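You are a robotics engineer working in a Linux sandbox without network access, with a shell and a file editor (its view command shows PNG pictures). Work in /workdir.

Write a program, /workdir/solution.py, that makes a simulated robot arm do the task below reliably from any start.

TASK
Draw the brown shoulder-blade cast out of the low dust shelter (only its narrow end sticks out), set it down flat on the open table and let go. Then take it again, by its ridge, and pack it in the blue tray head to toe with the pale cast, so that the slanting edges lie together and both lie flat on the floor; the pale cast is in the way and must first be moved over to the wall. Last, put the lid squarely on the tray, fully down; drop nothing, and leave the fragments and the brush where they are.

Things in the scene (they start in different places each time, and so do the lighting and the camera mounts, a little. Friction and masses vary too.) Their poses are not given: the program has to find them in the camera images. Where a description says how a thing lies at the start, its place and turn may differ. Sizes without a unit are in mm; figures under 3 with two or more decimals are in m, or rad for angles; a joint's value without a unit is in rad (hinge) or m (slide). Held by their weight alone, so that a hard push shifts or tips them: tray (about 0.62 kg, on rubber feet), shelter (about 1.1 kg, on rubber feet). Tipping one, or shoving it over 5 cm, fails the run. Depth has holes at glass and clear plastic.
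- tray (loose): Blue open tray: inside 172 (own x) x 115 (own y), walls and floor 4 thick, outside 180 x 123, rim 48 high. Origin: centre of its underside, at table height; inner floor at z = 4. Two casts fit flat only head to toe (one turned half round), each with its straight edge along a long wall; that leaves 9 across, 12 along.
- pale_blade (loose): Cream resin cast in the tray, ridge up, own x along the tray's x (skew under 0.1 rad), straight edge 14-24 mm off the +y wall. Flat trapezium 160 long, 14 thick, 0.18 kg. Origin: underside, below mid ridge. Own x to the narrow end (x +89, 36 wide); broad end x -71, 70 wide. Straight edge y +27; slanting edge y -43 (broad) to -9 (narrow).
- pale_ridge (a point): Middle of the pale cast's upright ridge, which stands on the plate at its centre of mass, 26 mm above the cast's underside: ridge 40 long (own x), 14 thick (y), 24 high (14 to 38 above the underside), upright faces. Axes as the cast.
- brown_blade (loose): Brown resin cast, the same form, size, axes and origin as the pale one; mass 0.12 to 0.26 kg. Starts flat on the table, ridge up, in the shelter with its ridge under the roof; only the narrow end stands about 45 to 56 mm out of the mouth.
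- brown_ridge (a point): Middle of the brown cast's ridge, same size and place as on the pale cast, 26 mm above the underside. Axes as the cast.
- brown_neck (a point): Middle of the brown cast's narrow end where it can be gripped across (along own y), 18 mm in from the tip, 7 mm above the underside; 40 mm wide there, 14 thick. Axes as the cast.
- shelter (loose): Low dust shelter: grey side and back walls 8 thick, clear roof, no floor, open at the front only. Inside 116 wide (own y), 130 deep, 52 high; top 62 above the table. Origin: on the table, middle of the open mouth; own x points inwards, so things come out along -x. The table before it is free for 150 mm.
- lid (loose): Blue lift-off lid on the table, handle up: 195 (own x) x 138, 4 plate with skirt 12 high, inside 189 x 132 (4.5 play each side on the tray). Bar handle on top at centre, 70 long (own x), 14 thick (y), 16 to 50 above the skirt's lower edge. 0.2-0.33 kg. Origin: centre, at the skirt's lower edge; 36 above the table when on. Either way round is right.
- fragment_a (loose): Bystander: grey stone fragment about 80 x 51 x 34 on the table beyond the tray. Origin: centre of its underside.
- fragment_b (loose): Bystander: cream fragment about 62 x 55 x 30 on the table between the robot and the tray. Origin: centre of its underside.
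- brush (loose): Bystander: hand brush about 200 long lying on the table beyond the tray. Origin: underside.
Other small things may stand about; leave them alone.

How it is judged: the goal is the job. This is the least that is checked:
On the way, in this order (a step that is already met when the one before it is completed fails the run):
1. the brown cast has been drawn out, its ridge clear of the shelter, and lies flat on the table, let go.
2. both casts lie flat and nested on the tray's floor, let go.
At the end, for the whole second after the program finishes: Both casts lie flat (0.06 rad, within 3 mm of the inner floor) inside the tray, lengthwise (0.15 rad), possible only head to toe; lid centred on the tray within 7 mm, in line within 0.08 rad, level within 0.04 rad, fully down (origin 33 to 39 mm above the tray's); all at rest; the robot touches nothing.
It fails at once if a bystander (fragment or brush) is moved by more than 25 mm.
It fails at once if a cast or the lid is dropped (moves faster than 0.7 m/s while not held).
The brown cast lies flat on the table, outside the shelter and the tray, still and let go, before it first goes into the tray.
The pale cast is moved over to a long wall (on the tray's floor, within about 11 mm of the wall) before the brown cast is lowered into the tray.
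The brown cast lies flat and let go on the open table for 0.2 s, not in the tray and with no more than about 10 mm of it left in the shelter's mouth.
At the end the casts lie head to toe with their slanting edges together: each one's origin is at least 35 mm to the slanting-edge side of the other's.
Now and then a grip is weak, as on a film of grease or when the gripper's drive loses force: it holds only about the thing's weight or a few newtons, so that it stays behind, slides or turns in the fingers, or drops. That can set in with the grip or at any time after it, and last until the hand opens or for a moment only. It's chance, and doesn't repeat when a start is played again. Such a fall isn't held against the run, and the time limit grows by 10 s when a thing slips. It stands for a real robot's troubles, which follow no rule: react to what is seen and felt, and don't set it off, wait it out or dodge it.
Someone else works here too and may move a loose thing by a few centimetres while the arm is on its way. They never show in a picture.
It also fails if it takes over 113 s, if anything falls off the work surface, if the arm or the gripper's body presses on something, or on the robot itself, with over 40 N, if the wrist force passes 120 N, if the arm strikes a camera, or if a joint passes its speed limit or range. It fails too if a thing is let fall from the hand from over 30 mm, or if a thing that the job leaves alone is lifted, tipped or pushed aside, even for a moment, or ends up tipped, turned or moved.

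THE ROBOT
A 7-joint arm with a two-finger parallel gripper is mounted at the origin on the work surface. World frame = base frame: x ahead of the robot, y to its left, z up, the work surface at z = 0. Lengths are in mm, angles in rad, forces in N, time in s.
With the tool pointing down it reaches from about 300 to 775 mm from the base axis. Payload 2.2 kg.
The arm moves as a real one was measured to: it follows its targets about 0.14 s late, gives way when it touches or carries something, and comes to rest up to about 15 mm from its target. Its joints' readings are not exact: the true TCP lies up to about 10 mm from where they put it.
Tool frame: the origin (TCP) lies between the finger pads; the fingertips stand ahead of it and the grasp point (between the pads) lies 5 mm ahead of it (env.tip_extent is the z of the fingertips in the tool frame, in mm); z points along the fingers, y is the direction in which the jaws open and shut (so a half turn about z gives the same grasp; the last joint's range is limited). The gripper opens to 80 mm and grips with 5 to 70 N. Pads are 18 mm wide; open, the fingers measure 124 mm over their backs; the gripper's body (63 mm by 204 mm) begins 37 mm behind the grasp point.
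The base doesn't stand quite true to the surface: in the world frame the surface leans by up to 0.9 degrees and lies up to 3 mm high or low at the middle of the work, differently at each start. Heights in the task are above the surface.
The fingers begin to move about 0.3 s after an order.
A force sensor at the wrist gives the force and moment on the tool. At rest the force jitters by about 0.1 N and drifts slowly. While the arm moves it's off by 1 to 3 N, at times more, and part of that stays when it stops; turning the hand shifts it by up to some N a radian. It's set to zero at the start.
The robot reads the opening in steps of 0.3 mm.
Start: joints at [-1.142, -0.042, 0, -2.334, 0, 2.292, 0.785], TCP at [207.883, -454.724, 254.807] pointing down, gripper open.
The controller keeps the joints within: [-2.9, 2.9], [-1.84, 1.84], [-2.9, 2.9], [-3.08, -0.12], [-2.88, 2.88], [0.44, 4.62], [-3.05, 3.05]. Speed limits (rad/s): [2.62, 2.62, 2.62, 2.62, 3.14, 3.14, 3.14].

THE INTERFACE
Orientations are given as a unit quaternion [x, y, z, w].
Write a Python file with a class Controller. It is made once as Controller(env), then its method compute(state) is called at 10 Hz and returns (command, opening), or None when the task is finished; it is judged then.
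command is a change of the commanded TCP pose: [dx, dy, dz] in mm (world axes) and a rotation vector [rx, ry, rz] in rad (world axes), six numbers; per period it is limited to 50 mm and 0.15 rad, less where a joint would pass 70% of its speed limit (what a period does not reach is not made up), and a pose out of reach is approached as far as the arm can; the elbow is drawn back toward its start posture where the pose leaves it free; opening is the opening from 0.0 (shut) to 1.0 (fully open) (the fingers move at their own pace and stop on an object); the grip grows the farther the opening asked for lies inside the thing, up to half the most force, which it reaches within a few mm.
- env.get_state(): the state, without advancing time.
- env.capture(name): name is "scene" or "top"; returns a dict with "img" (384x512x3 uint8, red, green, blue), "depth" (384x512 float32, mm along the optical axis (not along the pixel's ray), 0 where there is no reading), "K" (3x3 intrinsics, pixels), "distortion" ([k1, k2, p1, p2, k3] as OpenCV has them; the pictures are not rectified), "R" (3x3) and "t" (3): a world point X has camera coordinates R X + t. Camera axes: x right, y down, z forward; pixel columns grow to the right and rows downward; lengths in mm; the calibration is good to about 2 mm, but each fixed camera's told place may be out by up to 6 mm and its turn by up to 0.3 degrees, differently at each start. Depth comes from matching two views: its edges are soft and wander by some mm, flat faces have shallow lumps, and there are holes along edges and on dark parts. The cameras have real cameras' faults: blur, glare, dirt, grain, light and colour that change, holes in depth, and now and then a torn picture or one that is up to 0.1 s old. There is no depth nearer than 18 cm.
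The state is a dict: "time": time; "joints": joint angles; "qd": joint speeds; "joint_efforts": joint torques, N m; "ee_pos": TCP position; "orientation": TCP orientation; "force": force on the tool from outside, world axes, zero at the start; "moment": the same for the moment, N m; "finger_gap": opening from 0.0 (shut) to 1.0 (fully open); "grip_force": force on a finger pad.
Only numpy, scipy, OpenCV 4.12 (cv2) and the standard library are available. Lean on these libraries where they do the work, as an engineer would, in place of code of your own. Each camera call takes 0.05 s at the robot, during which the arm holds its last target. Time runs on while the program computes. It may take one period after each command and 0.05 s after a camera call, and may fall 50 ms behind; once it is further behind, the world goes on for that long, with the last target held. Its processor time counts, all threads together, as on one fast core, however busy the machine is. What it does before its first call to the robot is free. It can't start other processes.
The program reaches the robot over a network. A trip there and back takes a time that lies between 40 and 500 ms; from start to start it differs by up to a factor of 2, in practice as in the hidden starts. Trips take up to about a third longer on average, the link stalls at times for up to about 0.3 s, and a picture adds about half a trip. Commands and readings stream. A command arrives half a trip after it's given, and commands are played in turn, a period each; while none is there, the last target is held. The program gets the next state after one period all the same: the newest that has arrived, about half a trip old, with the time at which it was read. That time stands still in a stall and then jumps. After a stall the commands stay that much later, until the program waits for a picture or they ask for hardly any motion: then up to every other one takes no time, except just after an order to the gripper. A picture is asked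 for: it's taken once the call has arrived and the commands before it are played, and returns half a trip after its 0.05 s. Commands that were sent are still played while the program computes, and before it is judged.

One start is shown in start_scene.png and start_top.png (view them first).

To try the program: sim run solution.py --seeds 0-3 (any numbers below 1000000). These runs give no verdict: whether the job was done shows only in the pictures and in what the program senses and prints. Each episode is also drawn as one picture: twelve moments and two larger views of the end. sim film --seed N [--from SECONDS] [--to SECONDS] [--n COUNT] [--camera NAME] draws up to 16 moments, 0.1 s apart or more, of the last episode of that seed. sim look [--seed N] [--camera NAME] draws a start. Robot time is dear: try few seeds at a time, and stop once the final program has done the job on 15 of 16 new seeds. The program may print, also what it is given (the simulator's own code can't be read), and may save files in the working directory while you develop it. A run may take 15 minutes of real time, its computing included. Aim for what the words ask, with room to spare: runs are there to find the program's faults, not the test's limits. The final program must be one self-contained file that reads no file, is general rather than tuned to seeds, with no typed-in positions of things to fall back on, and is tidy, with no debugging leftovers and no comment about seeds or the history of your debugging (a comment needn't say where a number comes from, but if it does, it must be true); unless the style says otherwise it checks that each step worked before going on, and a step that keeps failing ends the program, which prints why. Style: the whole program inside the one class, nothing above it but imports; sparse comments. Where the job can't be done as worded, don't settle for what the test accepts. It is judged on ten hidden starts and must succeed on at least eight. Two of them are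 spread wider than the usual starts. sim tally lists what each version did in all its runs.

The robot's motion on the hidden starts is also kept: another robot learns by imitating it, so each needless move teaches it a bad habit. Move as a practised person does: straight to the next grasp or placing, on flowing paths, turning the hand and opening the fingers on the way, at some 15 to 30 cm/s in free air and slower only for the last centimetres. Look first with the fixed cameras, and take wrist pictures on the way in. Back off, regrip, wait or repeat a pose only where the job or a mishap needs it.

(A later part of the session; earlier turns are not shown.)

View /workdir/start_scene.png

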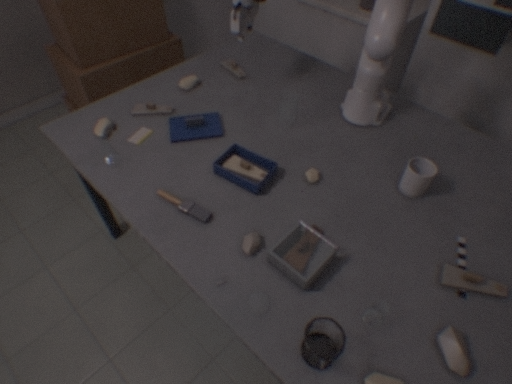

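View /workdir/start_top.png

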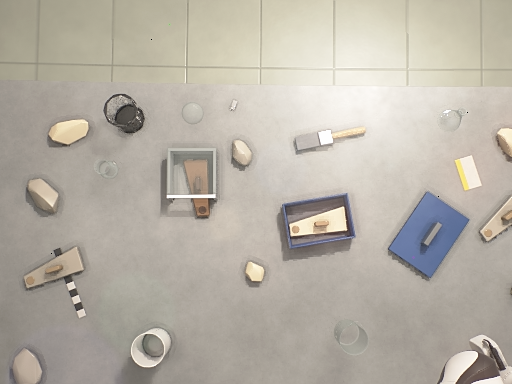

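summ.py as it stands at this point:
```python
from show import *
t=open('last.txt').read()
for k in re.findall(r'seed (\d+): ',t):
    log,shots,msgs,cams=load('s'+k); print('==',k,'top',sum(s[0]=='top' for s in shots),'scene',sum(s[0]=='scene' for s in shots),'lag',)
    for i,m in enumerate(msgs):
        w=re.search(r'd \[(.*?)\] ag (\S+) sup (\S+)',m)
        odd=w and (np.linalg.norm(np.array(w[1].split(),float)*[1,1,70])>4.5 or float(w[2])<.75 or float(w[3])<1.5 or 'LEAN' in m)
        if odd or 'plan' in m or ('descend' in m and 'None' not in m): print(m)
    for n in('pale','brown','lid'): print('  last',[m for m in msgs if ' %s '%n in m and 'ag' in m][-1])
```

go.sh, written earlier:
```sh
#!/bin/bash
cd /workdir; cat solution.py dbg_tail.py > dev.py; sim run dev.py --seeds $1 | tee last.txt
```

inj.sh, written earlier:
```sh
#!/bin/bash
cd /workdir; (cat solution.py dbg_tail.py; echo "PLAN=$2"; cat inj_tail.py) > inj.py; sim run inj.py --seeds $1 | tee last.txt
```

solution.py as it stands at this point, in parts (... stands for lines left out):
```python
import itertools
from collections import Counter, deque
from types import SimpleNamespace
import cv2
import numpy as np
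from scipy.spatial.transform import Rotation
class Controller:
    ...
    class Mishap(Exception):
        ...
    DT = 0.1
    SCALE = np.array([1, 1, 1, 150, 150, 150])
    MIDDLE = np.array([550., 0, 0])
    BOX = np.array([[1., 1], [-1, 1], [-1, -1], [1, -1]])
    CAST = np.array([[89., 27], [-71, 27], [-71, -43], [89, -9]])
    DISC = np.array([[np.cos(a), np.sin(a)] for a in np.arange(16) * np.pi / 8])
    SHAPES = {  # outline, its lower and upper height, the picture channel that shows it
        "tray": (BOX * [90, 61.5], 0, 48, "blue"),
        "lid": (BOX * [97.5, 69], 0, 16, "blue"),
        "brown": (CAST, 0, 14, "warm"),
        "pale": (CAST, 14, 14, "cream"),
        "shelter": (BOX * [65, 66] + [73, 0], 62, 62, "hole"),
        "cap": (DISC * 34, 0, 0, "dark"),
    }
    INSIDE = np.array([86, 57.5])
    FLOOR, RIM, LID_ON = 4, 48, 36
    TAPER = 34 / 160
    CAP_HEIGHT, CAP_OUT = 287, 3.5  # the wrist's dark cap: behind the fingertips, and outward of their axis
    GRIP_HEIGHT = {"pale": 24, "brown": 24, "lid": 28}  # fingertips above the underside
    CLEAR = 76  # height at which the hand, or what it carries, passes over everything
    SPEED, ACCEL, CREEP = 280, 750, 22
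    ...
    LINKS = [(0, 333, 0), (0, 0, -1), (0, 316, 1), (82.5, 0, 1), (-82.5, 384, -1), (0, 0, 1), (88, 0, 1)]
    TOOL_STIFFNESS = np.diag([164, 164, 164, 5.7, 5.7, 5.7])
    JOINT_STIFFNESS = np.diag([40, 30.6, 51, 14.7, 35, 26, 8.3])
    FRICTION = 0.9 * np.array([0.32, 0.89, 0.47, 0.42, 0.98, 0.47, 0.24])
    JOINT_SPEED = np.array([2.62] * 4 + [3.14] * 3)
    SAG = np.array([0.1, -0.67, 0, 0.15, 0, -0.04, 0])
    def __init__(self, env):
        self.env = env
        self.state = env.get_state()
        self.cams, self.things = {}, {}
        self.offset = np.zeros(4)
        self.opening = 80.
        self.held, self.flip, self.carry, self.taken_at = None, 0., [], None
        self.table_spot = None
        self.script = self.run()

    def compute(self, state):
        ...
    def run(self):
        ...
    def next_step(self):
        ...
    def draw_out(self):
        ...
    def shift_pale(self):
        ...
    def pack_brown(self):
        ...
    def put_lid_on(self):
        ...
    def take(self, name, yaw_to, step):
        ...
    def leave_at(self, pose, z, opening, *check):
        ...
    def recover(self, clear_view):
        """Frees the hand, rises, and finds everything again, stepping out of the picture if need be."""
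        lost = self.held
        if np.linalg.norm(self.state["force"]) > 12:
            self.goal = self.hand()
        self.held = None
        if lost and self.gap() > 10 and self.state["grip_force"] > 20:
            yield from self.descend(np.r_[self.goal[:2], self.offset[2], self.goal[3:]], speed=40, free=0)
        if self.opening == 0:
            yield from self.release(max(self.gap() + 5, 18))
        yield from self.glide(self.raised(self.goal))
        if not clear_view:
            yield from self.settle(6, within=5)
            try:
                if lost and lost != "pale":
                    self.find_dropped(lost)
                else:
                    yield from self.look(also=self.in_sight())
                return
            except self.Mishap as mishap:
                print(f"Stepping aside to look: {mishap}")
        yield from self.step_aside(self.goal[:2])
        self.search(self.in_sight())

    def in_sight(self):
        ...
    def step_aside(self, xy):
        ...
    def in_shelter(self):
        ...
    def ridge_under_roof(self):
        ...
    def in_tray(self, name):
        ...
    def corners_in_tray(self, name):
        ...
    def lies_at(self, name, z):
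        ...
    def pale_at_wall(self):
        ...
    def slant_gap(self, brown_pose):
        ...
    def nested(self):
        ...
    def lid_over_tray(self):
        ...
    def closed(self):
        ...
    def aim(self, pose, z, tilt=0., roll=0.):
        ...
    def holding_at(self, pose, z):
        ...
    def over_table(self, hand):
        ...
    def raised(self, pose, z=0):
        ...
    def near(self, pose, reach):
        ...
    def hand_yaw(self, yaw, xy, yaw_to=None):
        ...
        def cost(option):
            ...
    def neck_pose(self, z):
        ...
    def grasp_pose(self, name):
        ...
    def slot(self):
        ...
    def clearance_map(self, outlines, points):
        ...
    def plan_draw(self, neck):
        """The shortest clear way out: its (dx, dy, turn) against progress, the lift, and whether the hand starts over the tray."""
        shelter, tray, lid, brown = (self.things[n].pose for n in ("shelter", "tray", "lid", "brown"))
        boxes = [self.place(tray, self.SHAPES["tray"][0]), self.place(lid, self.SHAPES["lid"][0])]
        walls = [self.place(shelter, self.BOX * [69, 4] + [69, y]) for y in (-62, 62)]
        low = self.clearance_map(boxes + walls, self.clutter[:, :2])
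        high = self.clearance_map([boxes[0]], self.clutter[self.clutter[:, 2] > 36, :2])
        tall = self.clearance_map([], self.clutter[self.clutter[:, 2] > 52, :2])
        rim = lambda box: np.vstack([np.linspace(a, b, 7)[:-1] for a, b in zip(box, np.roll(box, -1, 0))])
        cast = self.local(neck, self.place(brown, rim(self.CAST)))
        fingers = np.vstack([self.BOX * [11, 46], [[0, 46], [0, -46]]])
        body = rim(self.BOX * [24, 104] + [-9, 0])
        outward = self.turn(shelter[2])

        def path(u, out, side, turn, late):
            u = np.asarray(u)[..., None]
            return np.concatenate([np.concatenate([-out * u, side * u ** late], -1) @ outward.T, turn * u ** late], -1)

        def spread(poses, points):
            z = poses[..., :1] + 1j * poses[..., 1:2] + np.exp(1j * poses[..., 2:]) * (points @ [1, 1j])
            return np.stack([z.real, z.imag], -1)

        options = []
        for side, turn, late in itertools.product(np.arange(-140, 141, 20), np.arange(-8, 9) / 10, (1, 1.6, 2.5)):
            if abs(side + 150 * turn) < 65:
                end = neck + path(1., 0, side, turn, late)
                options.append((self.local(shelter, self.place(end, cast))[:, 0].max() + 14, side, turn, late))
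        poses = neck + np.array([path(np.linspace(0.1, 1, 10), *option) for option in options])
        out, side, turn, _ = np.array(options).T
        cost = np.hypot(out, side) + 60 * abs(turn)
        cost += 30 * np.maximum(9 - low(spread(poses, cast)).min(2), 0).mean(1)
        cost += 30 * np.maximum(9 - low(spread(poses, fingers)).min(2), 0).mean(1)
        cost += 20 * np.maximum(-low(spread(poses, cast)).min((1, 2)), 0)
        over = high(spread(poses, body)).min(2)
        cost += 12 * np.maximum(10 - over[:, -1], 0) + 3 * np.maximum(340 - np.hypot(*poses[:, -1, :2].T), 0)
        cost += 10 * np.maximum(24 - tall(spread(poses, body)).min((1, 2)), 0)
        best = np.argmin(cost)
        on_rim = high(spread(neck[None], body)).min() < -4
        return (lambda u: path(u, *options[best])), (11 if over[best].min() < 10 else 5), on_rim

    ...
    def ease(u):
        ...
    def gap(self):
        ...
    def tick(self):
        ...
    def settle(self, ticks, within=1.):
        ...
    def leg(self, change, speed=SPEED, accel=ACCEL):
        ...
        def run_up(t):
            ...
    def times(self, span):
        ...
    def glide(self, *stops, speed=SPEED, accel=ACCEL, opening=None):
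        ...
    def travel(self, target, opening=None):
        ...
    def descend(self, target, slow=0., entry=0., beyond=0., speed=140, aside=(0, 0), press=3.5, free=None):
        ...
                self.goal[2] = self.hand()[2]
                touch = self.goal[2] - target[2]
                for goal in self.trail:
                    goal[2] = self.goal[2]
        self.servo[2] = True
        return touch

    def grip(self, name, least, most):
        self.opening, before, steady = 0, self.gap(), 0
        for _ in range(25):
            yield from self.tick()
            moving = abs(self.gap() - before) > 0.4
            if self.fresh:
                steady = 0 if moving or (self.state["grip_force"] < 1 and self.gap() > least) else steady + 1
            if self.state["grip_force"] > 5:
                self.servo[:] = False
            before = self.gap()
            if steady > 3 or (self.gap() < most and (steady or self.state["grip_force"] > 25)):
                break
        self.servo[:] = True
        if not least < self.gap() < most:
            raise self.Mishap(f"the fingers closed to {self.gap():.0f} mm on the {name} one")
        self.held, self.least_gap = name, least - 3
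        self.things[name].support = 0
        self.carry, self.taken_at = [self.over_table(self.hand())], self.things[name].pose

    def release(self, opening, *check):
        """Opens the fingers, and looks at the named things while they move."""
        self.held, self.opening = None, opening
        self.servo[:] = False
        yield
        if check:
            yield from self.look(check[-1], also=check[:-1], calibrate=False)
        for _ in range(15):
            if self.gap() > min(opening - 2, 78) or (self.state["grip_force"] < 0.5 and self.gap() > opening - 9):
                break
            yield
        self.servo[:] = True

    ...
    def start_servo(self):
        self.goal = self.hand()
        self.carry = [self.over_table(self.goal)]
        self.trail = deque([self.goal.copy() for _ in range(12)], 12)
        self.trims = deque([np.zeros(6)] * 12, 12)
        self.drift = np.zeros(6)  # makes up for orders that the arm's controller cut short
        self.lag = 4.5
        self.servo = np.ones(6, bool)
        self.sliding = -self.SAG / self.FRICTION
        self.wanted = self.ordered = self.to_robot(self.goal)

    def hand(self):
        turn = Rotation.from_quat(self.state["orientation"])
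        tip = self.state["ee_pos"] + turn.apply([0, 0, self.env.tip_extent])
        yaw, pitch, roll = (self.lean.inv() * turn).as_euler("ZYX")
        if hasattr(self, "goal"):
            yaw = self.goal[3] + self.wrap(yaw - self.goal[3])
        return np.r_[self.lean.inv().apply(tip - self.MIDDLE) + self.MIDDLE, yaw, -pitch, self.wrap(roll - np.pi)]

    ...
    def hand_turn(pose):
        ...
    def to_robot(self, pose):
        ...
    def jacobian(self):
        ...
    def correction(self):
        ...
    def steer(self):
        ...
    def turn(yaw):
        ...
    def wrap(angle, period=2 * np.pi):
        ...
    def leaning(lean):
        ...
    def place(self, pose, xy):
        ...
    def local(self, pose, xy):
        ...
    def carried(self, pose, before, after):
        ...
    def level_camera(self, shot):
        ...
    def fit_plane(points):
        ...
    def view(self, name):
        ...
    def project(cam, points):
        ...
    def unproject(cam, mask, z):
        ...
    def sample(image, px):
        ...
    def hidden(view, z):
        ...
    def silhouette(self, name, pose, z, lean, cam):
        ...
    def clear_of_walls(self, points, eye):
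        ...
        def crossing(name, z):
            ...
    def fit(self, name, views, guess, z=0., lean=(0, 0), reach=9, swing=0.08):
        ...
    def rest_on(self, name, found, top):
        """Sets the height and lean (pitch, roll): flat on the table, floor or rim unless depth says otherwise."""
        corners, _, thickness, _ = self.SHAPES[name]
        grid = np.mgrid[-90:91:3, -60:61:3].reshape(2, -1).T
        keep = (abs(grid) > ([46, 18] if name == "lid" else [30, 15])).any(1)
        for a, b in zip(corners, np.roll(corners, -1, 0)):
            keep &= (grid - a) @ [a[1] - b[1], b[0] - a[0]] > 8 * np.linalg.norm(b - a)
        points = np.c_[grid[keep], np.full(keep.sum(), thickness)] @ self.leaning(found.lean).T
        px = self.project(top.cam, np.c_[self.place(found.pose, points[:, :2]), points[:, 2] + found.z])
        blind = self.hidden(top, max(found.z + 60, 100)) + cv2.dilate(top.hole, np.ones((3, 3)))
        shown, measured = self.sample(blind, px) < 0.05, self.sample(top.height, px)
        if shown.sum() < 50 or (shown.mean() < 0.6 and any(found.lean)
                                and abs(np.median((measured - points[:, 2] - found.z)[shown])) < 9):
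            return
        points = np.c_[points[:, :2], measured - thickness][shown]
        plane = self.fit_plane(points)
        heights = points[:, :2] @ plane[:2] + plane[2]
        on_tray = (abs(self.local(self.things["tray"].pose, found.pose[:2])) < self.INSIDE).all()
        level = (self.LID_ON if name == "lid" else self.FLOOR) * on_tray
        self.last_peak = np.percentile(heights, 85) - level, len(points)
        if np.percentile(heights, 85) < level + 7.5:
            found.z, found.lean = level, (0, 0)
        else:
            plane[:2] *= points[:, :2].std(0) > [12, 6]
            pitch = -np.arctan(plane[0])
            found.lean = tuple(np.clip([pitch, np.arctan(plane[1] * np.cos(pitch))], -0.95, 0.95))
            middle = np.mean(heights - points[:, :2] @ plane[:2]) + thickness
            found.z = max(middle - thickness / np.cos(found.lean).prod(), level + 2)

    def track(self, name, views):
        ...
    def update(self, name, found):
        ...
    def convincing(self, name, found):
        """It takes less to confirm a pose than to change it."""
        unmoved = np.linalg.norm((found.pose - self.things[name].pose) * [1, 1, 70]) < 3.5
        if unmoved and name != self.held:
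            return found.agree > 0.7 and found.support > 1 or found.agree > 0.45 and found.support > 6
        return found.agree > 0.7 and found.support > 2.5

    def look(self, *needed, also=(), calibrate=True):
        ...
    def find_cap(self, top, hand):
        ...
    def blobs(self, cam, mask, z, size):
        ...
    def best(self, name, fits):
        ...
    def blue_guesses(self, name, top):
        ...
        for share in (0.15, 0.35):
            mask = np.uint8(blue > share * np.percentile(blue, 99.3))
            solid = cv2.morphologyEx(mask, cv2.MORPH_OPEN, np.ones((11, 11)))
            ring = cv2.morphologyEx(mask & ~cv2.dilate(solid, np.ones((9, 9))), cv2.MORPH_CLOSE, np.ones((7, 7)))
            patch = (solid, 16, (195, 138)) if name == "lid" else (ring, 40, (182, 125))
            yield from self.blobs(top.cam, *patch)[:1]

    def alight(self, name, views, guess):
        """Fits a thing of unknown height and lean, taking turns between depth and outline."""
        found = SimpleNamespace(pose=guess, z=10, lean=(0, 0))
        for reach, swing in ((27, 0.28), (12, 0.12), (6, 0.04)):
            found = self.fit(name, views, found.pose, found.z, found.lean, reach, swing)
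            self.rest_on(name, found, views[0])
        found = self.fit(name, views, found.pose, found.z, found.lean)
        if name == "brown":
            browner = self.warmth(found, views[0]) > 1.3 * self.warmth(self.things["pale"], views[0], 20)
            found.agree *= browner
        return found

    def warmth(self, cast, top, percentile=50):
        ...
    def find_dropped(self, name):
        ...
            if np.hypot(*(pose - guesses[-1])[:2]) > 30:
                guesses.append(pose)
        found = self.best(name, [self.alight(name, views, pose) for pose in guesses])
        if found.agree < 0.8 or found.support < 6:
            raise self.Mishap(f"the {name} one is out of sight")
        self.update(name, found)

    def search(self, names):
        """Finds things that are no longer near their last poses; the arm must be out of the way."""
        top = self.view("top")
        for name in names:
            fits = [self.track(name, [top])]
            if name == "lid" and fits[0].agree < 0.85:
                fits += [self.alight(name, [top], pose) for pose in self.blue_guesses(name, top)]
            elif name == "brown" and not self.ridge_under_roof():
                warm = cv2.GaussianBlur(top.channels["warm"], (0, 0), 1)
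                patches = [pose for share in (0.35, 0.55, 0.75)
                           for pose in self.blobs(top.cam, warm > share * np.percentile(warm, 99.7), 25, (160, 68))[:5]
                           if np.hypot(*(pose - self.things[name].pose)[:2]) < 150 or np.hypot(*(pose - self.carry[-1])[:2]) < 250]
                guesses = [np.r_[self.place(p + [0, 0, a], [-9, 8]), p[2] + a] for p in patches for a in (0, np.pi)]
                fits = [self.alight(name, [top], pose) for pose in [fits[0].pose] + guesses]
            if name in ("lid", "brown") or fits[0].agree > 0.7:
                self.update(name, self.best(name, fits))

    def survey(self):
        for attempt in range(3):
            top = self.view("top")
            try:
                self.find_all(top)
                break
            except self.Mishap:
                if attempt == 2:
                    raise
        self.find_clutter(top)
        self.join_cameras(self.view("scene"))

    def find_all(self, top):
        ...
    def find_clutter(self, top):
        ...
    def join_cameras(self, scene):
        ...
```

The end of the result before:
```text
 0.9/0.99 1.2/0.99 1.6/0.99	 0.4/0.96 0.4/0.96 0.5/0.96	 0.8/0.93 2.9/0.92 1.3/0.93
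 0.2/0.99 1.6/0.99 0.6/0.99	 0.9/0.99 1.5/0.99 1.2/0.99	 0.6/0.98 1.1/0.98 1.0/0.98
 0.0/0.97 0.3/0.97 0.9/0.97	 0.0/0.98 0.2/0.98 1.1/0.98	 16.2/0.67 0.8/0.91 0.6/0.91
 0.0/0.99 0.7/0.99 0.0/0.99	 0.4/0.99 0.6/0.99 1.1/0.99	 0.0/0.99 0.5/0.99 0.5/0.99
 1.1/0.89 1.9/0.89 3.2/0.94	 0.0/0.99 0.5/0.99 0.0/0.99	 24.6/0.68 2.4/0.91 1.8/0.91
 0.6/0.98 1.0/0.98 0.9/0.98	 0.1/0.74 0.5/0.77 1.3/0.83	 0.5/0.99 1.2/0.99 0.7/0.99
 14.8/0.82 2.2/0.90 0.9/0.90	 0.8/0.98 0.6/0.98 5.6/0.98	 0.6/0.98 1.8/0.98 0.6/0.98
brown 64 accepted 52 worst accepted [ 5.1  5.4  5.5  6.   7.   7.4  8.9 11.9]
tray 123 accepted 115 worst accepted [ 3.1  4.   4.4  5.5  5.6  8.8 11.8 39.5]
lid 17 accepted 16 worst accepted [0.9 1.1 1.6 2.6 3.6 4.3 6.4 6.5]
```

```bash
cd /workdir; python3 - <<'E'
s=open('solution.py').read()
def R(a,b):
    global s
    assert s.count(a)>=1,a
    s=s.replace(a,b)
def B(a,b,new):
    global s
    i=s.index(a); j=s.index(b,i); s=s[:i]+new+s[j:]
R('''        unmoved = np.linalg.norm((found.pose - self.things[name].pose) * [1, 1, 70]) < 3.5
        if unmoved and name != self.held:''','''        change = np.linalg.norm((found.pose - self.things[name].pose) * [1, 1, 70])
        if change < 3.5 and name != self.held:''')
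R("return found.agree > 0.7 and found.support > 2.5","return found.agree > 0.7 and found.support > (2.5 if change < 9 else 6)")
B("    def grip(self","        self.servo[:] = True\n        if not least",'''    def grip(self, name, least, most):
        self.opening, before = 0, self.gap()
        for _ in range(22):
            yield from self.tick()
            force, still = self.state["grip_force"], self.fresh and abs(self.gap() - before) < 0.4
            before = self.gap()
            self.servo[:] = force < 5
            if self.gap() < most and (still or force > 25):
                break
''')
R('''        lost = self.held
        if np.linalg.norm(self.state["force"]) > 12:
            self.goal = self.hand()
        self.held = None
''','''        lost, self.held = self.held, None
        if np.linalg.norm(self.state["force"]) > 12:
            self.goal = self.hand()
            yield from [None] * 7
''')
R("self.search(self.in_sight())","self.search()")
B("    def search(","    def survey",'''    def search(self):
        """Finds things that are no longer near their last poses; the arm must be out of the way."""
        top = self.view("top")
        for name in ("lid", "tray", "pale", "brown"):
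            if name not in self.in_sight():
                continue
            found = self.track(name, [top])
            if name == "lid" and found.agree < 0.85:
                found = self.best(name, [found] + [self.alight(name, [top], g) for g in self.blue_guesses(name, top)])
            elif name == "brown" and not self.ridge_under_roof() and (found.agree < 0.9 or any(found.lean)):
                guesses = [found.pose, *self.brown_guesses(top)]
                found = self.best(name, [self.alight(name, [top], g) for g in guesses])
            if found.agree > 0.6:
                self.update(name, found)

''')
R('''    def alight(''','''    def brown_guesses(self, top):
        warm = cv2.GaussianBlur(top.channels["warm"], (0, 0), 1)
        last_known = np.array([self.things["brown"].pose, *self.carry[-1:]])[:, :2]
        for share in (0.35, 0.55, 0.75):
            for patch in self.blobs(top.cam, warm > share * np.percentile(warm, 99.7), 25, (160, 68))[:5]:
                if np.linalg.norm(last_known - patch[:2], axis=1).min() < 220:
                    for pose in (patch, patch + [0, 0, np.pi]):
                        yield np.r_[self.place(pose, [-9, 8]), pose[2]]

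    def alight(''')
R("        self.carry = [self.over_table(self.goal)]\n","")
R("        self.last_peak = np.percentile(heights, 85) - level, len(points)\n","")
R('''        if hasattr(self, "goal"):
            yaw = self.goal[3] + self.wrap(yaw - self.goal[3])
''','''        yaw = self.goal[3] + self.wrap(yaw - self.goal[3])
''')
R("        self.offset = np.zeros(4)\n","        self.goal, self.offset = np.zeros(6), np.zeros(4)\n")
open('solution.py','w').write(s)
E
cat solution.py; awk 'length>120{print FILENAME":"FNR}' solution.py
```

```text
import itertools
from collections import Counter, deque
from types import SimpleNamespace

import cv2
import numpy as np
from scipy.spatial.transform import Rotation


class Controller:
    """Draws the brown cast out, packs it beside the pale one and closes the tray.

    Things have a pose (x, y, yaw) in the top camera's frame, levelled on the table.
    The hand has (x, y, z, yaw, tilt, roll) at its fingertips; `offset` links the two.
    """

    class Mishap(Exception):
        pass

    DT = 0.1
    SCALE = np.array([1, 1, 1, 150, 150, 150])
    MIDDLE = np.array([550., 0, 0])
    BOX = np.array([[1., 1], [-1, 1], [-1, -1], [1, -1]])
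    CAST = np.array([[89., 27], [-71, 27], [-71, -43], [89, -9]])
    DISC = np.array([[np.cos(a), np.sin(a)] for a in np.arange(16) * np.pi / 8])
    SHAPES = {  # outline, its lower and upper height, the picture channel that shows it
        "tray": (BOX * [90, 61.5], 0, 48, "blue"),
        "lid": (BOX * [97.5, 69], 0, 16, "blue"),
        "brown": (CAST, 0, 14, "warm"),
        "pale": (CAST, 14, 14, "cream"),
        "shelter": (BOX * [65, 66] + [73, 0], 62, 62, "hole"),
        "cap": (DISC * 34, 0, 0, "dark"),
    }
    INSIDE = np.array([86, 57.5])
    FLOOR, RIM, LID_ON = 4, 48, 36
    TAPER = 34 / 160
    CAP_HEIGHT, CAP_OUT = 287, 3.5  # the wrist's dark cap: behind the fingertips, and outward of their axis
    GRIP_HEIGHT = {"pale": 24, "brown": 24, "lid": 28}  # fingertips above the underside
    CLEAR = 76  # height at which the hand, or what it carries, passes over everything
    SPEED, ACCEL, CREEP = 280, 750, 22

    # Links as (a, d, quarter turns), and the arm's stiffness and friction fitted to test moves.
    LINKS = [(0, 333, 0), (0, 0, -1), (0, 316, 1), (82.5, 0, 1), (-82.5, 384, -1), (0, 0, 1), (88, 0, 1)]
    TOOL_STIFFNESS = np.diag([164, 164, 164, 5.7, 5.7, 5.7])
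    JOINT_STIFFNESS = np.diag([40, 30.6, 51, 14.7, 35, 26, 8.3])
    FRICTION = 0.9 * np.array([0.32, 0.89, 0.47, 0.42, 0.98, 0.47, 0.24])
    JOINT_SPEED = np.array([2.62] * 4 + [3.14] * 3)
    SAG = np.array([0.1, -0.67, 0, 0.15, 0, -0.04, 0])

    def __init__(self, env):
        self.env = env
        self.state = env.get_state()
        self.cams, self.things = {}, {}
        self.goal, self.offset = np.zeros(6), np.zeros(4)
        self.opening = 80.
        self.held, self.flip, self.carry, self.taken_at = None, 0., [], None
        self.table_spot = None
        self.script = self.run()

    def compute(self, state):
        self.fresh = state["time"] > self.state["time"]
        self.state = state
        if next(self.script, "finished"):
            return None
        return self.steer(), self.opening / 80

    # ---- the job ----

    def run(self):
        try:
            self.survey()
            self.start_servo()
            tries, trouble = Counter(), "the pictures do not show it done"
            while step := self.next_step():
                tries[step] += 1
                if tries[step] > 6:
                    raise self.Mishap(f"{step.__name__} keeps failing: {trouble}")
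                try:
                    yield from step()
                except self.Mishap as mishap:
                    trouble = mishap
                    print(f"{self.state['time']:.1f} s, {step.__name__}: {trouble}")
                    yield from self.recover(clear_view=not self.held and tries[step] > 1)
            print("Done: the casts are nested and the lid is on.")
        except self.Mishap as mishap:
            print("Stopped:", mishap)

    def next_step(self):
        if self.closed():
            return None
        if self.lid_over_tray() or self.nested():
            return self.put_lid_on
        if self.in_shelter():
            return self.draw_out
        if not self.pale_at_wall() and not self.in_tray("brown"):
            return self.shift_pale
        return self.pack_brown

    def draw_out(self):
        brown = self.things["brown"]
        self.flip = np.pi
        for _ in range(2):
            yield from self.travel(self.neck_pose(self.CLEAR), 64)
            yield from self.look("brown", also=("shelter", "tray", "lid"))
            if self.near(self.neck_pose(self.CLEAR), 45):
                break
        grasp = self.neck_pose(0)
        path, lift, on_rim = self.plan_draw(self.over_table(grasp))
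        touch = yield from self.descend(grasp, slow=15, entry=35, beyond=14)
        if touch is None or touch > 16:
            raise self.Mishap("the fingers did not find the table beside the neck")
        self.offset[2] += touch - 9 * np.sin(grasp[4]) - 4 * on_rim
        self.goal[2] += 2.5
        yield from self.grip("brown", 34, 60)

        start, width = self.goal.copy(), self.gap()
        length = np.linalg.norm(np.diff(path(np.linspace(0, 1, 9))[:, :2], axis=0), axis=1).sum()
        span, progress = self.leg(np.array([length, 0, 0]), 160 if lift < 8 else 120, 500)
        for t in self.times(span):
            dx, dy, turn = path(progress(t - 0.1 * (1 - t / span)))
            self.goal = start + [dx, dy, lift * self.ease(t / 0.2), turn, 0, 0]
            yield from self.tick()
        yield from self.descend(np.r_[self.goal[:2], start[2], self.goal[3:]], beyond=2)
        yield from self.settle(3, within=9)
        brown.pose = self.carried(brown.pose, self.over_table(start), self.over_table(self.goal))
        yield from self.release(width + 18, "brown")
        if self.in_shelter():
            raise self.Mishap("the brown cast is not clear of the shelter")

    def shift_pale(self):
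        tray = self.things["tray"]
        if not (yield from self.take("pale", tray.pose[2], self.shift_pale)):
            return
        target = np.r_[self.place(tray.pose, [-12, self.INSIDE[1] - 27]), tray.pose[2]]
        yield from self.glide(self.holding_at(target, self.FLOOR + 1), accel=200)
        yield from self.settle(6)
        yield from self.leave_at(target, self.FLOOR, 18, "tray", "pale")
        if not self.pale_at_wall():
            raise self.Mishap("the pale cast did not come to the wall")

    def pack_brown(self):
        brown, tray = self.things["brown"], self.things["tray"]
        if not (yield from self.take("brown", tray.pose[2] + np.pi, self.pack_brown)):
            return
        if self.lies_at("brown", 0):
            self.table_spot = brown.pose
        for _ in range(2 if self.pale_at_wall() else 0):
            yield from self.travel(self.holding_at(self.slot()[1], self.CLEAR))
            yield from self.look(also=("tray", "brown"))
            slot, entry = self.slot()
            target = self.holding_at(slot, self.FLOOR)
            aside, free = entry[:2] - slot[:2], self.state["force"][2]
            touch = yield from self.descend(target, slow=8, entry=self.RIM + 6, beyond=8, speed=70, aside=aside)
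            if touch is not None and 7 < touch < 22:  # on the pale cast's edge: slide off towards the wall
                target[:2] -= aside
                yield from self.glide(np.r_[target[:2], self.goal[2:] + [1, 0, 0, 0]])
                yield from self.settle(5)
                touch = yield from self.descend(target, slow=22, beyond=8, press=5, free=free)
            if touch is None or touch < 22:
                yield from self.leave_at(slot, self.FLOOR, 18, "tray", "brown")
                if not self.nested():
                    raise self.Mishap("the casts do not lie nested")
                return
            print(f"The brown cast stopped {touch:.0f} mm above the tray's floor.")
        yield from self.travel(self.holding_at(self.table_spot, self.CLEAR))
        yield from self.descend(self.holding_at(self.table_spot, 0), slow=15, beyond=8, press=7)
        yield from self.leave_at(self.table_spot, 0, 40)
        raise self.Mishap("the brown cast would not go in and is back on the table")

    def put_lid_on(self):
        lid, tray = self.things["lid"], self.things["tray"]
        if not (yield from self.take("lid", None, self.put_lid_on)):
            return
        self.flip = self.hand_yaw(tray.pose[2], tray.pose[:2]) - tray.pose[2]
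        # Stopping short keeps one end of the tray in view.
        short = [np.copysign(45, self.local(tray.pose, lid.pose[:2])[0]), 0]
        for _ in range(3):
            yield from self.travel(self.holding_at(np.r_[self.place(tray.pose, short), tray.pose[2]], self.CLEAR))
            yield from self.look(also=("lid", "tray"))
            touch = yield from self.descend(self.holding_at(tray.pose, self.LID_ON), slow=14, entry=22, beyond=8)
            if touch is None or touch < 5:
                break
            seen = SimpleNamespace(pose=tray.pose, z=self.LID_ON + touch, lean=(0, 0))
            self.rest_on("lid", seen, self.view("top"))
            if seen.z == self.LID_ON:  # seated after all: it had slid down in the fingers
                break
            print(f"The lid stopped {touch:.0f} mm above its seat.")
        yield from self.leave_at(tray.pose, self.LID_ON, 44)
        yield from self.glide(self.goal + [0, 0, 60, 0, 0, 0])
        yield from self.look("lid")
        if not self.closed():
            raise self.Mishap("the lid is not fully down")

    def take(self, name, yaw_to, step):
        """Grips a ridge or handle; returns False if the last look shows that another step is due."""
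        thing = self.things[name]
        self.flip = self.hand_yaw(thing.pose[2], thing.pose[:2], yaw_to) - thing.pose[2]
        for _ in range(2):
            grasp, opening = self.grasp_pose(name)
            yield from self.travel(self.raised(grasp, thing.z + 62), opening)
            yield from self.look(name, also=() if self.lid_over_tray() else ("tray", "pale", "brown"))
            if self.next_step() != step:
                return False
            grasp, self.opening = self.grasp_pose(name)
            if self.near(grasp, 45):
                break
        touch = yield from self.descend(grasp, entry=32)
        if touch is None or touch < 7:
            yield from self.grip(name, 10, 19)
        if self.hand()[2] - grasp[2] > 7:
            self.held = None
            raise self.Mishap(f"the fingers met something on the way down to the {name} one")
        return True

    def leave_at(self, pose, z, opening, *check):
        thing = self.things[self.held]
        thing.pose, thing.z, thing.lean, thing.support = pose.copy(), z, (0, 0), 0
        yield from self.release(opening, *check)

    def recover(self, clear_view):
        """Frees the hand, rises, and finds everything again, stepping out of the picture if need be."""
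        lost, self.held = self.held, None
        if np.linalg.norm(self.state["force"]) > 12:
            self.goal = self.hand()
            yield from [None] * 7
        if lost and self.gap() > 10 and self.state["grip_force"] > 20:
            yield from self.descend(np.r_[self.goal[:2], self.offset[2], self.goal[3:]], speed=40, free=0)
        if self.opening == 0:
            yield from self.release(max(self.gap() + 5, 18))
        yield from self.glide(self.raised(self.goal))
        if not clear_view:
            yield from self.settle(6, within=5)
            try:
                if lost and lost != "pale":
                    self.find_dropped(lost)
                else:
                    yield from self.look(also=self.in_sight())
                return
            except self.Mishap as mishap:
                print(f"Stepping aside to look: {mishap}")
        yield from self.step_aside(self.goal[:2])
        self.search()

    def in_sight(self):
        return ("lid",) if self.lid_over_tray() else ("tray", "pale", "brown", "lid")

    def step_aside(self, xy):
        radius, bearing = np.hypot(*xy), np.arctan2(xy[1], xy[0])
        if radius < 570:
            bearing -= np.copysign(0.55, bearing)
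        spot = 380 * np.array([np.cos(bearing), np.sin(bearing)])
        yield from self.glide(np.r_[spot, 170, self.goal[3], 0, 0])

    # ---- what is known about the things ----

    def in_shelter(self):
        brown = self.things["brown"]
        x, y = self.local(self.things["shelter"].pose, self.place(brown.pose, self.CAST)).T
        return brown.z < 12 and ((x > 0) & (x < 138) & (abs(y) < 60)).any()

    def ridge_under_roof(self):
        x, y = self.local(self.things["shelter"].pose, self.things["brown"].pose[:2])
        return self.in_shelter() and x > -35 and abs(y) < 60

    def in_tray(self, name):
        return (abs(self.local(self.things["tray"].pose, self.things[name].pose[:2])) < self.INSIDE).all()

    def corners_in_tray(self, name):
        return self.local(self.things["tray"].pose, self.place(self.things[name].pose, self.CAST))

    def lies_at(self, name, z):
        return abs(self.things[name].z - z) < 1 and not any(self.things[name].lean)

    def pale_at_wall(self):
        return self.corners_in_tray("pale")[:2, 1].min() > self.INSIDE[1] - 6.5

    def slant_gap(self, brown_pose):
        x, y = self.local(self.things["pale"].pose, self.place(brown_pose, self.CAST[2:])).T
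        return (-9 - (89 - x) * self.TAPER - y).min()

    def nested(self):
        brown, pale = self.things["brown"], self.things["pale"]
        return (all(self.lies_at(n, self.FLOOR) and (abs(self.corners_in_tray(n)) < self.INSIDE + 4).all()
                    for n in ("brown", "pale"))
                and abs(self.wrap(brown.pose[2] - pale.pose[2] - np.pi)) < 0.15 and self.slant_gap(brown.pose) > -4)

    def lid_over_tray(self):
        return self.things["lid"].z > 15 and np.hypot(*(self.things["lid"].pose - self.things["tray"].pose)[:2]) < 130

    def closed(self):
        off = self.things["lid"].pose - self.things["tray"].pose
        return self.lies_at("lid", self.LID_ON) and np.hypot(*off[:2]) < 7.5 and abs(self.wrap(off[2], np.pi)) < 0.1

    # ---- where the hand should go ----

    def aim(self, pose, z, tilt=0., roll=0.):
        yaw = pose[2] + self.flip + self.offset[3]
        return np.r_[np.r_[pose[:2], z] + self.offset[:3], self.goal[3] + self.wrap(yaw - self.goal[3]), tilt, roll]

    def holding_at(self, pose, z):
        return self.aim(pose, z + self.GRIP_HEIGHT[self.held])

    def over_table(self, hand):
        return (hand[:4] - self.offset)[[0, 1, 3]]

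    def raised(self, pose, z=0):
        return np.r_[pose[:2], max(pose[2], max(z, self.CLEAR) + self.offset[2]), pose[3:]]

    def near(self, pose, reach):
        return np.hypot(*(pose - self.goal)[:2]) < reach and abs(pose[3] - self.goal[3]) < 0.5

    def hand_yaw(self, yaw, xy, yaw_to=None):
        """The nearer of the two equal grips that also leaves the last joint room at the tray."""
        def cost(option):
            turn = self.wrap(self.things["tray"].pose[2] - yaw, np.pi) if yaw_to is None else self.wrap(yaw_to - yaw)
            ends = (option, xy), (option + turn, self.things["tray"].pose)
            twist = max(abs(a - np.arctan2(p[1], p[0]) - np.pi / 4) for a, p in ends)
            return abs(option - self.goal[3]) + 20 * max(twist - 2.55, 0)
< truncated lines 319-746 >
...0, 1
        for weight, points, normals, edge, seen, contrast in parts:
            matched = weight * seen[i, j] * (edge[i, j] > max(0.25 * contrast, 0.025))
            rows = np.c_[normals, (points[:, 0] * normals[:, 1] - points[:, 1] * normals[:, 0]) / 70]
            hold += rows.T @ (rows * matched[:, None])
            good, shown = good + matched.sum(), shown + weight * seen[i, j].sum()
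        # Support counts the matched points that hold the pose in its weakest direction.
        hold[2, 2] += 8 * (abs(pose[2] - guess[2]) < 0.025)
        return SimpleNamespace(pose=pose, z=z, lean=lean, agree=good / shown, support=np.linalg.eigvalsh(hold)[0],
                               matched=good, contrast=parts[0][-1])

    def rest_on(self, name, found, top):
        """Sets the height and lean (pitch, roll): flat on the table, floor or rim unless depth says otherwise."""
        corners, _, thickness, _ = self.SHAPES[name]
        grid = np.mgrid[-90:91:3, -60:61:3].reshape(2, -1).T
        keep = (abs(grid) > ([46, 18] if name == "lid" else [30, 15])).any(1)
        for a, b in zip(corners, np.roll(corners, -1, 0)):
            keep &= (grid - a) @ [a[1] - b[1], b[0] - a[0]] > 8 * np.linalg.norm(b - a)
        points = np.c_[grid[keep], np.full(keep.sum(), thickness)] @ self.leaning(found.lean).T
        px = self.project(top.cam, np.c_[self.place(found.pose, points[:, :2]), points[:, 2] + found.z])
        blind = self.hidden(top, max(found.z + 60, 100)) + cv2.dilate(top.hole, np.ones((3, 3)))
        shown, measured = self.sample(blind, px) < 0.05, self.sample(top.height, px)
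        if shown.sum() < 50 or (shown.mean() < 0.6 and any(found.lean)
                                and abs(np.median((measured - points[:, 2] - found.z)[shown])) < 9):
            return
        points = np.c_[points[:, :2], measured - thickness][shown]
        plane = self.fit_plane(points)
        heights = points[:, :2] @ plane[:2] + plane[2]
        on_tray = (abs(self.local(self.things["tray"].pose, found.pose[:2])) < self.INSIDE).all()
        level = (self.LID_ON if name == "lid" else self.FLOOR) * on_tray
        if np.percentile(heights, 85) < level + 7.5:
            found.z, found.lean = level, (0, 0)
        else:
            plane[:2] *= points[:, :2].std(0) > [12, 6]
            pitch = -np.arctan(plane[0])
            found.lean = tuple(np.clip([pitch, np.arctan(plane[1] * np.cos(pitch))], -0.95, 0.95))
            middle = np.mean(heights - points[:, :2] @ plane[:2]) + thickness
            found.z = max(middle - thickness / np.cos(found.lean).prod(), level + 2)

    def track(self, name, views):
        thing = self.things[name]
        found = self.fit(name, views, thing.pose, thing.z, thing.lean)
        moved = name != self.held and np.linalg.norm((found.pose - thing.pose) * [1, 1, 70]) > 5
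        if moved or found.agree < 0.85 or found.support < 1.5:
            wide = self.fit(name, views, thing.pose, thing.z, thing.lean, 21 if name in (self.held, "pale") else 54, 0.36)
            if wide.agree > 0.6 and wide.support > 2.5 and wide.matched * wide.agree > 1.08 * found.matched * found.agree:
                found, moved = wide, True
        if moved:
            found = self.fit(name, views, found.pose, found.z, found.lean)
        if name != self.held and (name == "lid" or name == "brown" and not self.ridge_under_roof()):
            before = found.z, found.lean
            self.rest_on(name, found, views[0])
            if (found.z, found.lean) != before:
                found = self.fit(name, views, found.pose, found.z, found.lean)
        return found

    def update(self, name, found):
        """Takes over a new pose, unless it only repeats one that was seen better."""
        thing = self.things[name]
        change = np.linalg.norm([*(found.pose - thing.pose)[:2], 70 * self.wrap(found.pose[2] - thing.pose[2]),
                                 found.z - thing.z])
        if change < (10 if any(thing.lean) else 4) and found.support < 0.7 * thing.support:
            return
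        if name == "tray":
            for other in ("pale", "brown"):
                if other != self.held and self.in_tray(other):
                    self.things[other].pose = self.carried(self.things[other].pose, thing.pose, found.pose)
        thing.pose, thing.z, thing.lean, thing.support = found.pose, found.z, found.lean, found.support

    def convincing(self, name, found):
        """It takes less to confirm a pose than to change it."""
        change = np.linalg.norm((found.pose - self.things[name].pose) * [1, 1, 70])
        if change < 3.5 and name != self.held:
            return found.agree > 0.7 and found.support > 1 or found.agree > 0.45 and found.support > 6
        return found.agree > 0.7 and found.support > (2.5 if change < 9 else 6)

    def look(self, *needed, also=(), calibrate=True):
        """Finds the named things anew, and the hand by its cap and by what it holds."""
        moving = np.linalg.norm((self.trail[-1] - self.trail[-4]) * self.SCALE) > 3
        for _ in range((3 if self.held else 1) if moving and calibrate else 0):
            yield from self.tick()
        views = [self.view("top")]
        hand = self.hand()
        self.trail.extend(self.goal.copy() for _ in range(3))
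        self.trims.extend([self.trims[-1]] * 3)
        if calibrate:
            self.find_cap(views[0], hand)
        if self.held:
            thing = self.things[self.held]
            thing.pose = self.over_table(hand) - [0, 0, self.flip]
            thing.z, thing.lean, thing.support = hand[2] - self.offset[2] - self.GRIP_HEIGHT[self.held], (0, 0), 0
        for name in dict.fromkeys(also + needed):
            found = self.track(name, views)
            if not self.convincing(name, found) and (name in needed or self.held or name == "tray"):
                if len(views) == 1:
                    views.append(self.view("scene"))
                    found = self.track(name, views)
                if found.agree < 0.5 and name in needed:
                    views[0] = self.view("top")
                    found = self.track(name, views)
            if self.convincing(name, found) or (name in needed and found.agree > 0.5 and found.support > 1):
                self.update(name, found)
            elif name in needed and found.agree <= 0.5:
                raise self.Mishap(f"the {name} one is not where it should be")
        if self.held:
            pose = self.things[self.held].pose
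            self.offset[:2] = hand[:2] - pose[:2]
            self.offset[3] = np.clip(self.wrap(hand[3] - self.flip - pose[2]), -0.025, 0.025)

    def find_cap(self, top, hand):
        axis = -self.hand_turn(hand).as_matrix()[:, 2]
        cap = hand[:3] + self.CAP_HEIGHT * axis - self.offset[:3]
        cap[:2] += self.CAP_OUT * hand[:2] / np.hypot(*hand[:2])
        found = self.fit("cap", [top], np.r_[cap[:2], 0], cap[2], (np.arcsin(axis[0]), -np.arcsin(axis[1])), 21, 0)
        if found.agree > 0.7 and found.support > 6:
            self.offset[:2] += cap[:2] - found.pose[:2]

    def blobs(self, cam, mask, z, size):
        """Poses of the mask's patches, the nearest in size first."""
        count, labels, stats, _ = cv2.connectedComponentsWithStats(mask.astype(np.uint8))
        found = []
        for k in np.flatnonzero(stats[1:, cv2.CC_STAT_AREA] > 100) + 1:
            (x, y), sides, angle = cv2.minAreaRect(np.float32(self.unproject(cam, labels == k, z)))
            misfit = abs(max(sides) - size[0]) + abs(min(sides) - size[1])
            found.append((misfit, np.array([x, y, np.radians(angle + 90 * (sides[1] > sides[0]))])))
        return [pose for misfit, pose in sorted(found, key=lambda f: f[0]) if misfit < 110]

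    def best(self, name, fits):
        fits = [f for f in fits if f.agree > 0.45 and f.support > 2]
        if not fits:
            raise self.Mishap(f"the {name} one cannot be found")
        return max(fits, key=lambda f: f.matched * f.agree * f.contrast ** 0.5)

    def blue_guesses(self, name, top):
        """The lid is a solid blue patch, the tray a thin blue ring."""
        blue = cv2.GaussianBlur(top.channels["blue"], (0, 0), 0.8) * (abs(top.height - 35) < 60)
        for share in (0.15, 0.35):
            mask = np.uint8(blue > share * np.percentile(blue, 99.3))
            solid = cv2.morphologyEx(mask, cv2.MORPH_OPEN, np.ones((11, 11)))
            ring = cv2.morphologyEx(mask & ~cv2.dilate(solid, np.ones((9, 9))), cv2.MORPH_CLOSE, np.ones((7, 7)))
            patch = (solid, 16, (195, 138)) if name == "lid" else (ring, 40, (182, 125))
            yield from self.blobs(top.cam, *patch)[:1]

    def brown_guesses(self, top):
        warm = cv2.GaussianBlur(top.channels["warm"], (0, 0), 1)
        last_known = np.array([self.things["brown"].pose, *self.carry[-1:]])[:, :2]
        for share in (0.35, 0.55, 0.75):
            for patch in self.blobs(top.cam, warm > share * np.percentile(warm, 99.7), 25, (160, 68))[:5]:
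                if np.linalg.norm(last_known - patch[:2], axis=1).min() < 220:
                    for pose in (patch, patch + [0, 0, np.pi]):
                        yield np.r_[self.place(pose, [-9, 8]), pose[2]]

    def alight(self, name, views, guess):
        """Fits a thing of unknown height and lean, taking turns between depth and outline."""
        found = SimpleNamespace(pose=guess, z=10, lean=(0, 0))
        for reach, swing in ((27, 0.28), (12, 0.12), (6, 0.04)):
            found = self.fit(name, views, found.pose, found.z, found.lean, reach, swing)
            self.rest_on(name, found, views[0])
        found = self.fit(name, views, found.pose, found.z, found.lean)
        if name == "brown":
            browner = self.warmth(found, views[0]) > 1.3 * self.warmth(self.things["pale"], views[0], 20)
            found.agree *= browner
        return found

    def warmth(self, cast, top, percentile=50):
        points = self.place(cast.pose, np.mgrid[-60:81:10, 0:21:10].reshape(2, -1).T)
        px = self.project(top.cam, np.c_[points, np.full(len(points), cast.z + 14)])
        shown = self.sample(top.channels["warm"], px)[self.sample(self.hidden(top, 110), px) < 0.5]
        return np.percentile(shown, percentile) if shown.size else 0

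    def find_dropped(self, name):
        """Tries the place it was taken from, then the last stretch of the way it was carried."""
        views = [self.view("top"), self.view("scene")]
        guesses = [self.taken_at]
        for hand in self.carry[-7:]:
            pose = self.carried(self.taken_at, self.carry[0], hand)
            if np.hypot(*(pose - guesses[-1])[:2]) > 30:
                guesses.append(pose)
        found = self.best(name, [self.alight(name, views, pose) for pose in guesses])
        if found.agree < 0.8 or found.support < 6:
            raise self.Mishap(f"the {name} one is out of sight")
        self.update(name, found)

    def search(self):
        """Finds things that are no longer near their last poses; the arm must be out of the way."""
        top = self.view("top")
        for name in ("lid", "tray", "pale", "brown"):
            if name not in self.in_sight():
                continue
            found = self.track(name, [top])
            if name == "lid" and found.agree < 0.85:
                found = self.best(name, [found] + [self.alight(name, [top], g) for g in self.blue_guesses(name, top)])
            elif name == "brown" and not self.ridge_under_roof() and (found.agree < 0.9 or any(found.lean)):
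                guesses = [found.pose, *self.brown_guesses(top)]
                found = self.best(name, [self.alight(name, [top], g) for g in guesses])
            if found.agree > 0.6:
                self.update(name, found)

    def survey(self):
        for attempt in range(3):
            top = self.view("top")
            try:
                self.find_all(top)
                break
            except self.Mishap:
                if attempt == 2:
                    raise
        self.find_clutter(top)
        self.join_cameras(self.view("scene"))

    def find_all(self, top):
        things = self.things
        for name in ("lid", "tray"):
            guesses = self.blue_guesses(name, top)
            things[name] = self.best(name, [self.fit(name, [top], g, reach=24, swing=0.16) for g in guesses])
        tray = things["tray"].pose
        guesses = [np.r_[self.place(t, [-9, 12]), t[2]] for t in (tray, tray + [0, 0, np.pi])]
        things["pale"] = self.best("pale", [self.fit("pale", [top], g, self.FLOOR, (0, 0), 12, 0.12) for g in guesses])
        tray[2] = things["pale"].pose[2] + self.wrap(tray[2] - things["pale"].pose[2], np.pi)
        roofs = self.blobs(top.cam, cv2.morphologyEx(top.hole, cv2.MORPH_OPEN, np.ones((9, 9))), 62, (132, 130))[:1]
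        guesses = [roof + [0, 0, k * np.pi / 2] for roof in roofs for k in range(4)]
        things["brown"] = self.best("brown", [self.fit("brown", [top], np.r_[self.place(g, [34, 5]), g[2]],
                                                       reach=18, swing=0.16) for g in guesses])
        roof = min(guesses, key=lambda g: abs(self.wrap(g[2] - things["brown"].pose[2] - np.pi)))
        things["shelter"] = self.fit("shelter", [top], np.r_[self.place(roof, [-73, 0]), roof[2]])

    def find_clutter(self, top):
        glass = cv2.morphologyEx(top.hole, cv2.MORPH_OPEN, np.ones((9, 9))) > 0
        mask = (cv2.medianBlur(top.height, 5) > 13) & (top.height < 160) | glass
        z = np.where(glass, 60, top.height)[mask]
        points = np.c_[self.unproject(top.cam, mask, z[:, None]), z]
        for name, thing in self.things.items():
            xy, outline = self.local(thing.pose, points[:, :2]), self.SHAPES[name][0]
            points = points[((xy < outline.min(0) - 22) | (xy > outline.max(0) + 22)).any(1)]
        self.clutter = points

    def join_cameras(self, scene):
        """Moves the scene camera so that it sees the things where the top camera does."""
        planes = (self.cams["top"].plane + scene.cam.plane) / 2
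        self.lean = Rotation.from_rotvec([planes[1], -planes[0], 0])
        self.offset[2] = 0.3 * planes[2]
        pairs = []
        for name in ("tray", "pale", "lid"):
            thing = self.things[name]
            found = self.fit(name, [scene], thing.pose, thing.z, reach=24, swing=0.04)
            if found.agree > 0.7:
                pairs += [[self.place(pose, [x, 0]) for pose in (found.pose, thing.pose)] for x in (-90, 90)]
        if pairs:
            seen, true = np.array(pairs).transpose(1, 0, 2)
            yaw = np.angle(np.vdot((seen - seen.mean(0)) @ [1, 1j], (true - true.mean(0)) @ [1, 1j]))
            scene.cam.eye[:2] = self.place(np.r_[true.mean(0), yaw], scene.cam.eye[:2] - seen.mean(0))
            scene.cam.R = scene.cam.R @ Rotation.from_rotvec([0, 0, -yaw]).as_matrix()
            self.offset[:2] = (seen - true).mean(0) / 2
solution.py:363
solution.py:658
solution.py:790
solution.py:791
```

```bash
cd /workdir; python3 - <<'E'
s=open('solution.py').read()
def R(a,b):
    global s
    assert s.count(a)==1,a
    s=s.replace(a,b)
R("level + 7.5:","level + 7 + 250 / len(points):")
R('''            yield from self.look(name, also=() if self.lid_over_tray() else ("tray", "pale", "brown"))
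''','''            needed = ("pale", name) if name == "brown" and self.lies_at(name, 0) else (name,)
            yield from self.look(*needed, also=self.in_sight())
''')
R('''            wide = self.fit(name, views, thing.pose, thing.z, thing.lean, 21 if name in (self.held, "pale") else 54, 0.36)
            if wide.agree > 0.6 and wide.support > 2.5 and wide.matched * wide.agree > 1.08 * found.matched * found.agree:
''','''            reach = 21 if name in (self.held, "pale") else 54
            wide = self.fit(name, views, thing.pose, thing.z, thing.lean, reach, 0.36)
            better = wide.matched * wide.agree > 1.08 * found.matched * found.agree
            if better and wide.agree > 0.6 and wide.support > 2.5:
''')
R('''        """The shortest clear way out: its (dx, dy, turn) against progress, the lift, and whether the hand starts over the tray."""''','''        """The shortest clear way out: (dx, dy, turn) against progress, the lift, and if it starts over the tray."""''')
R("    JOINT_SPEED = np.array([2.62] * 4 + [3.14] * 3)\n","")
R("    # Links as (a, d, quarter turns), and the arm's stiffness and friction fitted to test moves.\n","    JOINT_SPEED = np.array([2.62] * 4 + [3.14] * 3)\n    # Links as (a, d, quarter turns of twist).\n")
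R("    TOOL_STIFFNESS =","    # A spring and friction model of the arm, fitted to test moves; only the ratios matter.\n    TOOL_STIFFNESS =")
R("    SCALE = np.array([1, 1, 1, 150, 150, 150])\n","    SCALE = np.array([1, 1, 1, 150, 150, 150])  # weighs turns against shifts\n")
R("    MIDDLE = np.array([550., 0, 0])\n","    MIDDLE = np.array([550., 0, 0])  # of the arm's working area\n")
R("        self.opening = 80.\n","        self.opening, self.fresh = 80., False\n")
R("        self.held, self.flip, self.carry, self.taken_at = None, 0., [], None\n        self.table_spot = None\n","        self.held, self.least_gap, self.carry, self.taken_at = None, 0, [], None\n        self.flip = 0.  # hand's yaw less that of the thing it is after\n        self.table_spot = None\n")
open('solution.py','w').write(s)
E
sed -n 652,662p solution.py;  awk 'length>120{print FILENAME":"FNR": "$0}' solution.py; ./go.sh 30; python3 summ.py; ./inj.sh 14,17 '[("brown",150),("lid",75)]'
```

```text
        height = cv2.medianBlur(np.where(depth > 0, height, 0), 3)
        hole = cv2.medianBlur((depth == 0).astype(np.uint8), 3)
        bare = cam.table & (abs(height[::2, ::2]) < 8)
        img = shot["img"].astype(np.float32)
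        img /= np.maximum(np.median(img[::2, ::2][bare], axis=0), 1)
        light = img @ np.float32([0.3, 0.5, 0.2])
        tint = cv2.GaussianBlur((img[..., 0] - img[..., 2]) / (light + 0.3), (0, 0), 0.6)
        light = cv2.GaussianBlur(np.sqrt(light), (0, 0), 0.6)
        channels = dict(blue=np.maximum(-tint, 0), warm=np.maximum(tint, -0.15), dark=-light,
                        cream=light + 0.5 * tint.clip(-0.5, 0.3), hole=cv2.GaussianBlur(hole.astype(np.float32), (0, 0), 1))
        return SimpleNamespace(cam=cam, height=height, hole=hole, channels=channels,
solution.py:661:                         cream=light + 0.5 * tint.clip(-0.5, 0.3), hole=cv2.GaussianBlur(hole.astype(np.float32), (0, 0), 1))
seed 30: ran (38.89 s, 0.27 s of it while the program computed)
  peaks (forces smoothed over 0.04 s; joint_speed as a share of its limit): {'wrist_N': 13.06, 'joint_speed': 0.49}
  printed:
    Done: the casts are nested and the lid is on.
    /workdir/data/r1799216109493747949.pkl
seed 30 drawn, picture: /workdir/pics/film_55_30.png
1 run
== 30 top 11 scene 1 lag
5.0 plan [-125.79   19.28    0.  ] (5, np.False_)
6.7 descend 4.3 err [-0.17  0.88  4.33 -0.   -0.    0.  ] F [-0.78 -2.77  5.68]
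23.6     brown 1 d [-0.25 -4.5   0.  ] ag 0.97 sup 4.0 z 75.5   [  2.12 -23.66  -0.  ]
25.6 descend -1.3 err [ 0.86 -0.74 -1.33  0.   -0.   -0.  ] F [-0.44 -1.    2.64]
35.6 descend -1.0 err [ 0.84  0.76 -0.96  0.    0.   -0.  ] F [-0.71 -1.12  2.12]
  last 28.8     pale 1 d [-1.5  0.5  0. ] ag 0.99 sup 26.3 z 4.0   [-11.08  29.19   0.01]
  last 28.8     brown 1 d [-0.25 -1.25 -0.  ] ag 0.99 sup 26.3 z 4.0   [  8.44 -28.76  -0.  ]
  last 37.5     lid 1 d [3. 0. 0.] ag 0.99 sup 23.1 z 36.0   [-0.21 -2.99  0.  ]
seed 14: ran (50.6 s, 1.19 s of it while the program computed)
  peaks (forces smoothed over 0.04 s; joint_speed as a share of its limit): {'wrist_N': 19.5, 'joint_speed': 0.57}
  printed:
    23.2 s, pack_brown: the brown one slipped from the fingers
    38.8 s, put_lid_on: the lid one slipped from the fingers
    Done: the casts are nested and the lid is on.
    /workdir/data/r1799216155026274677.pkl
seed 17: ran (68.19 s, 1.5 s of it while the program computed)
  peaks (forces smoothed over 0.04 s; joint_speed as a share of its limit): {'wrist_N': 15.73, 'joint_speed': 0.63}
  printed:
    20.9 s, pack_brown: the brown one slipped from the fingers
    Stepping aside to look: the brown one cannot be found
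    29.2 s, pack_brown: the brown one slipped from the fingers
    Stepping aside to look: the brown one cannot be found
    39.2 s, pack_brown: the brown one slipped from the fingers
    56.2 s, put_lid_on: the lid one slipped from the fingers
    Done: the casts are nested and the lid is on.
    /workdir/data/r1799216154989737030.pkl
seed 14 drawn, picture: /workdir/pics/film_57_14.png
seed 17 drawn, picture: /workdir/pics/film_57_17.png
2 run
```

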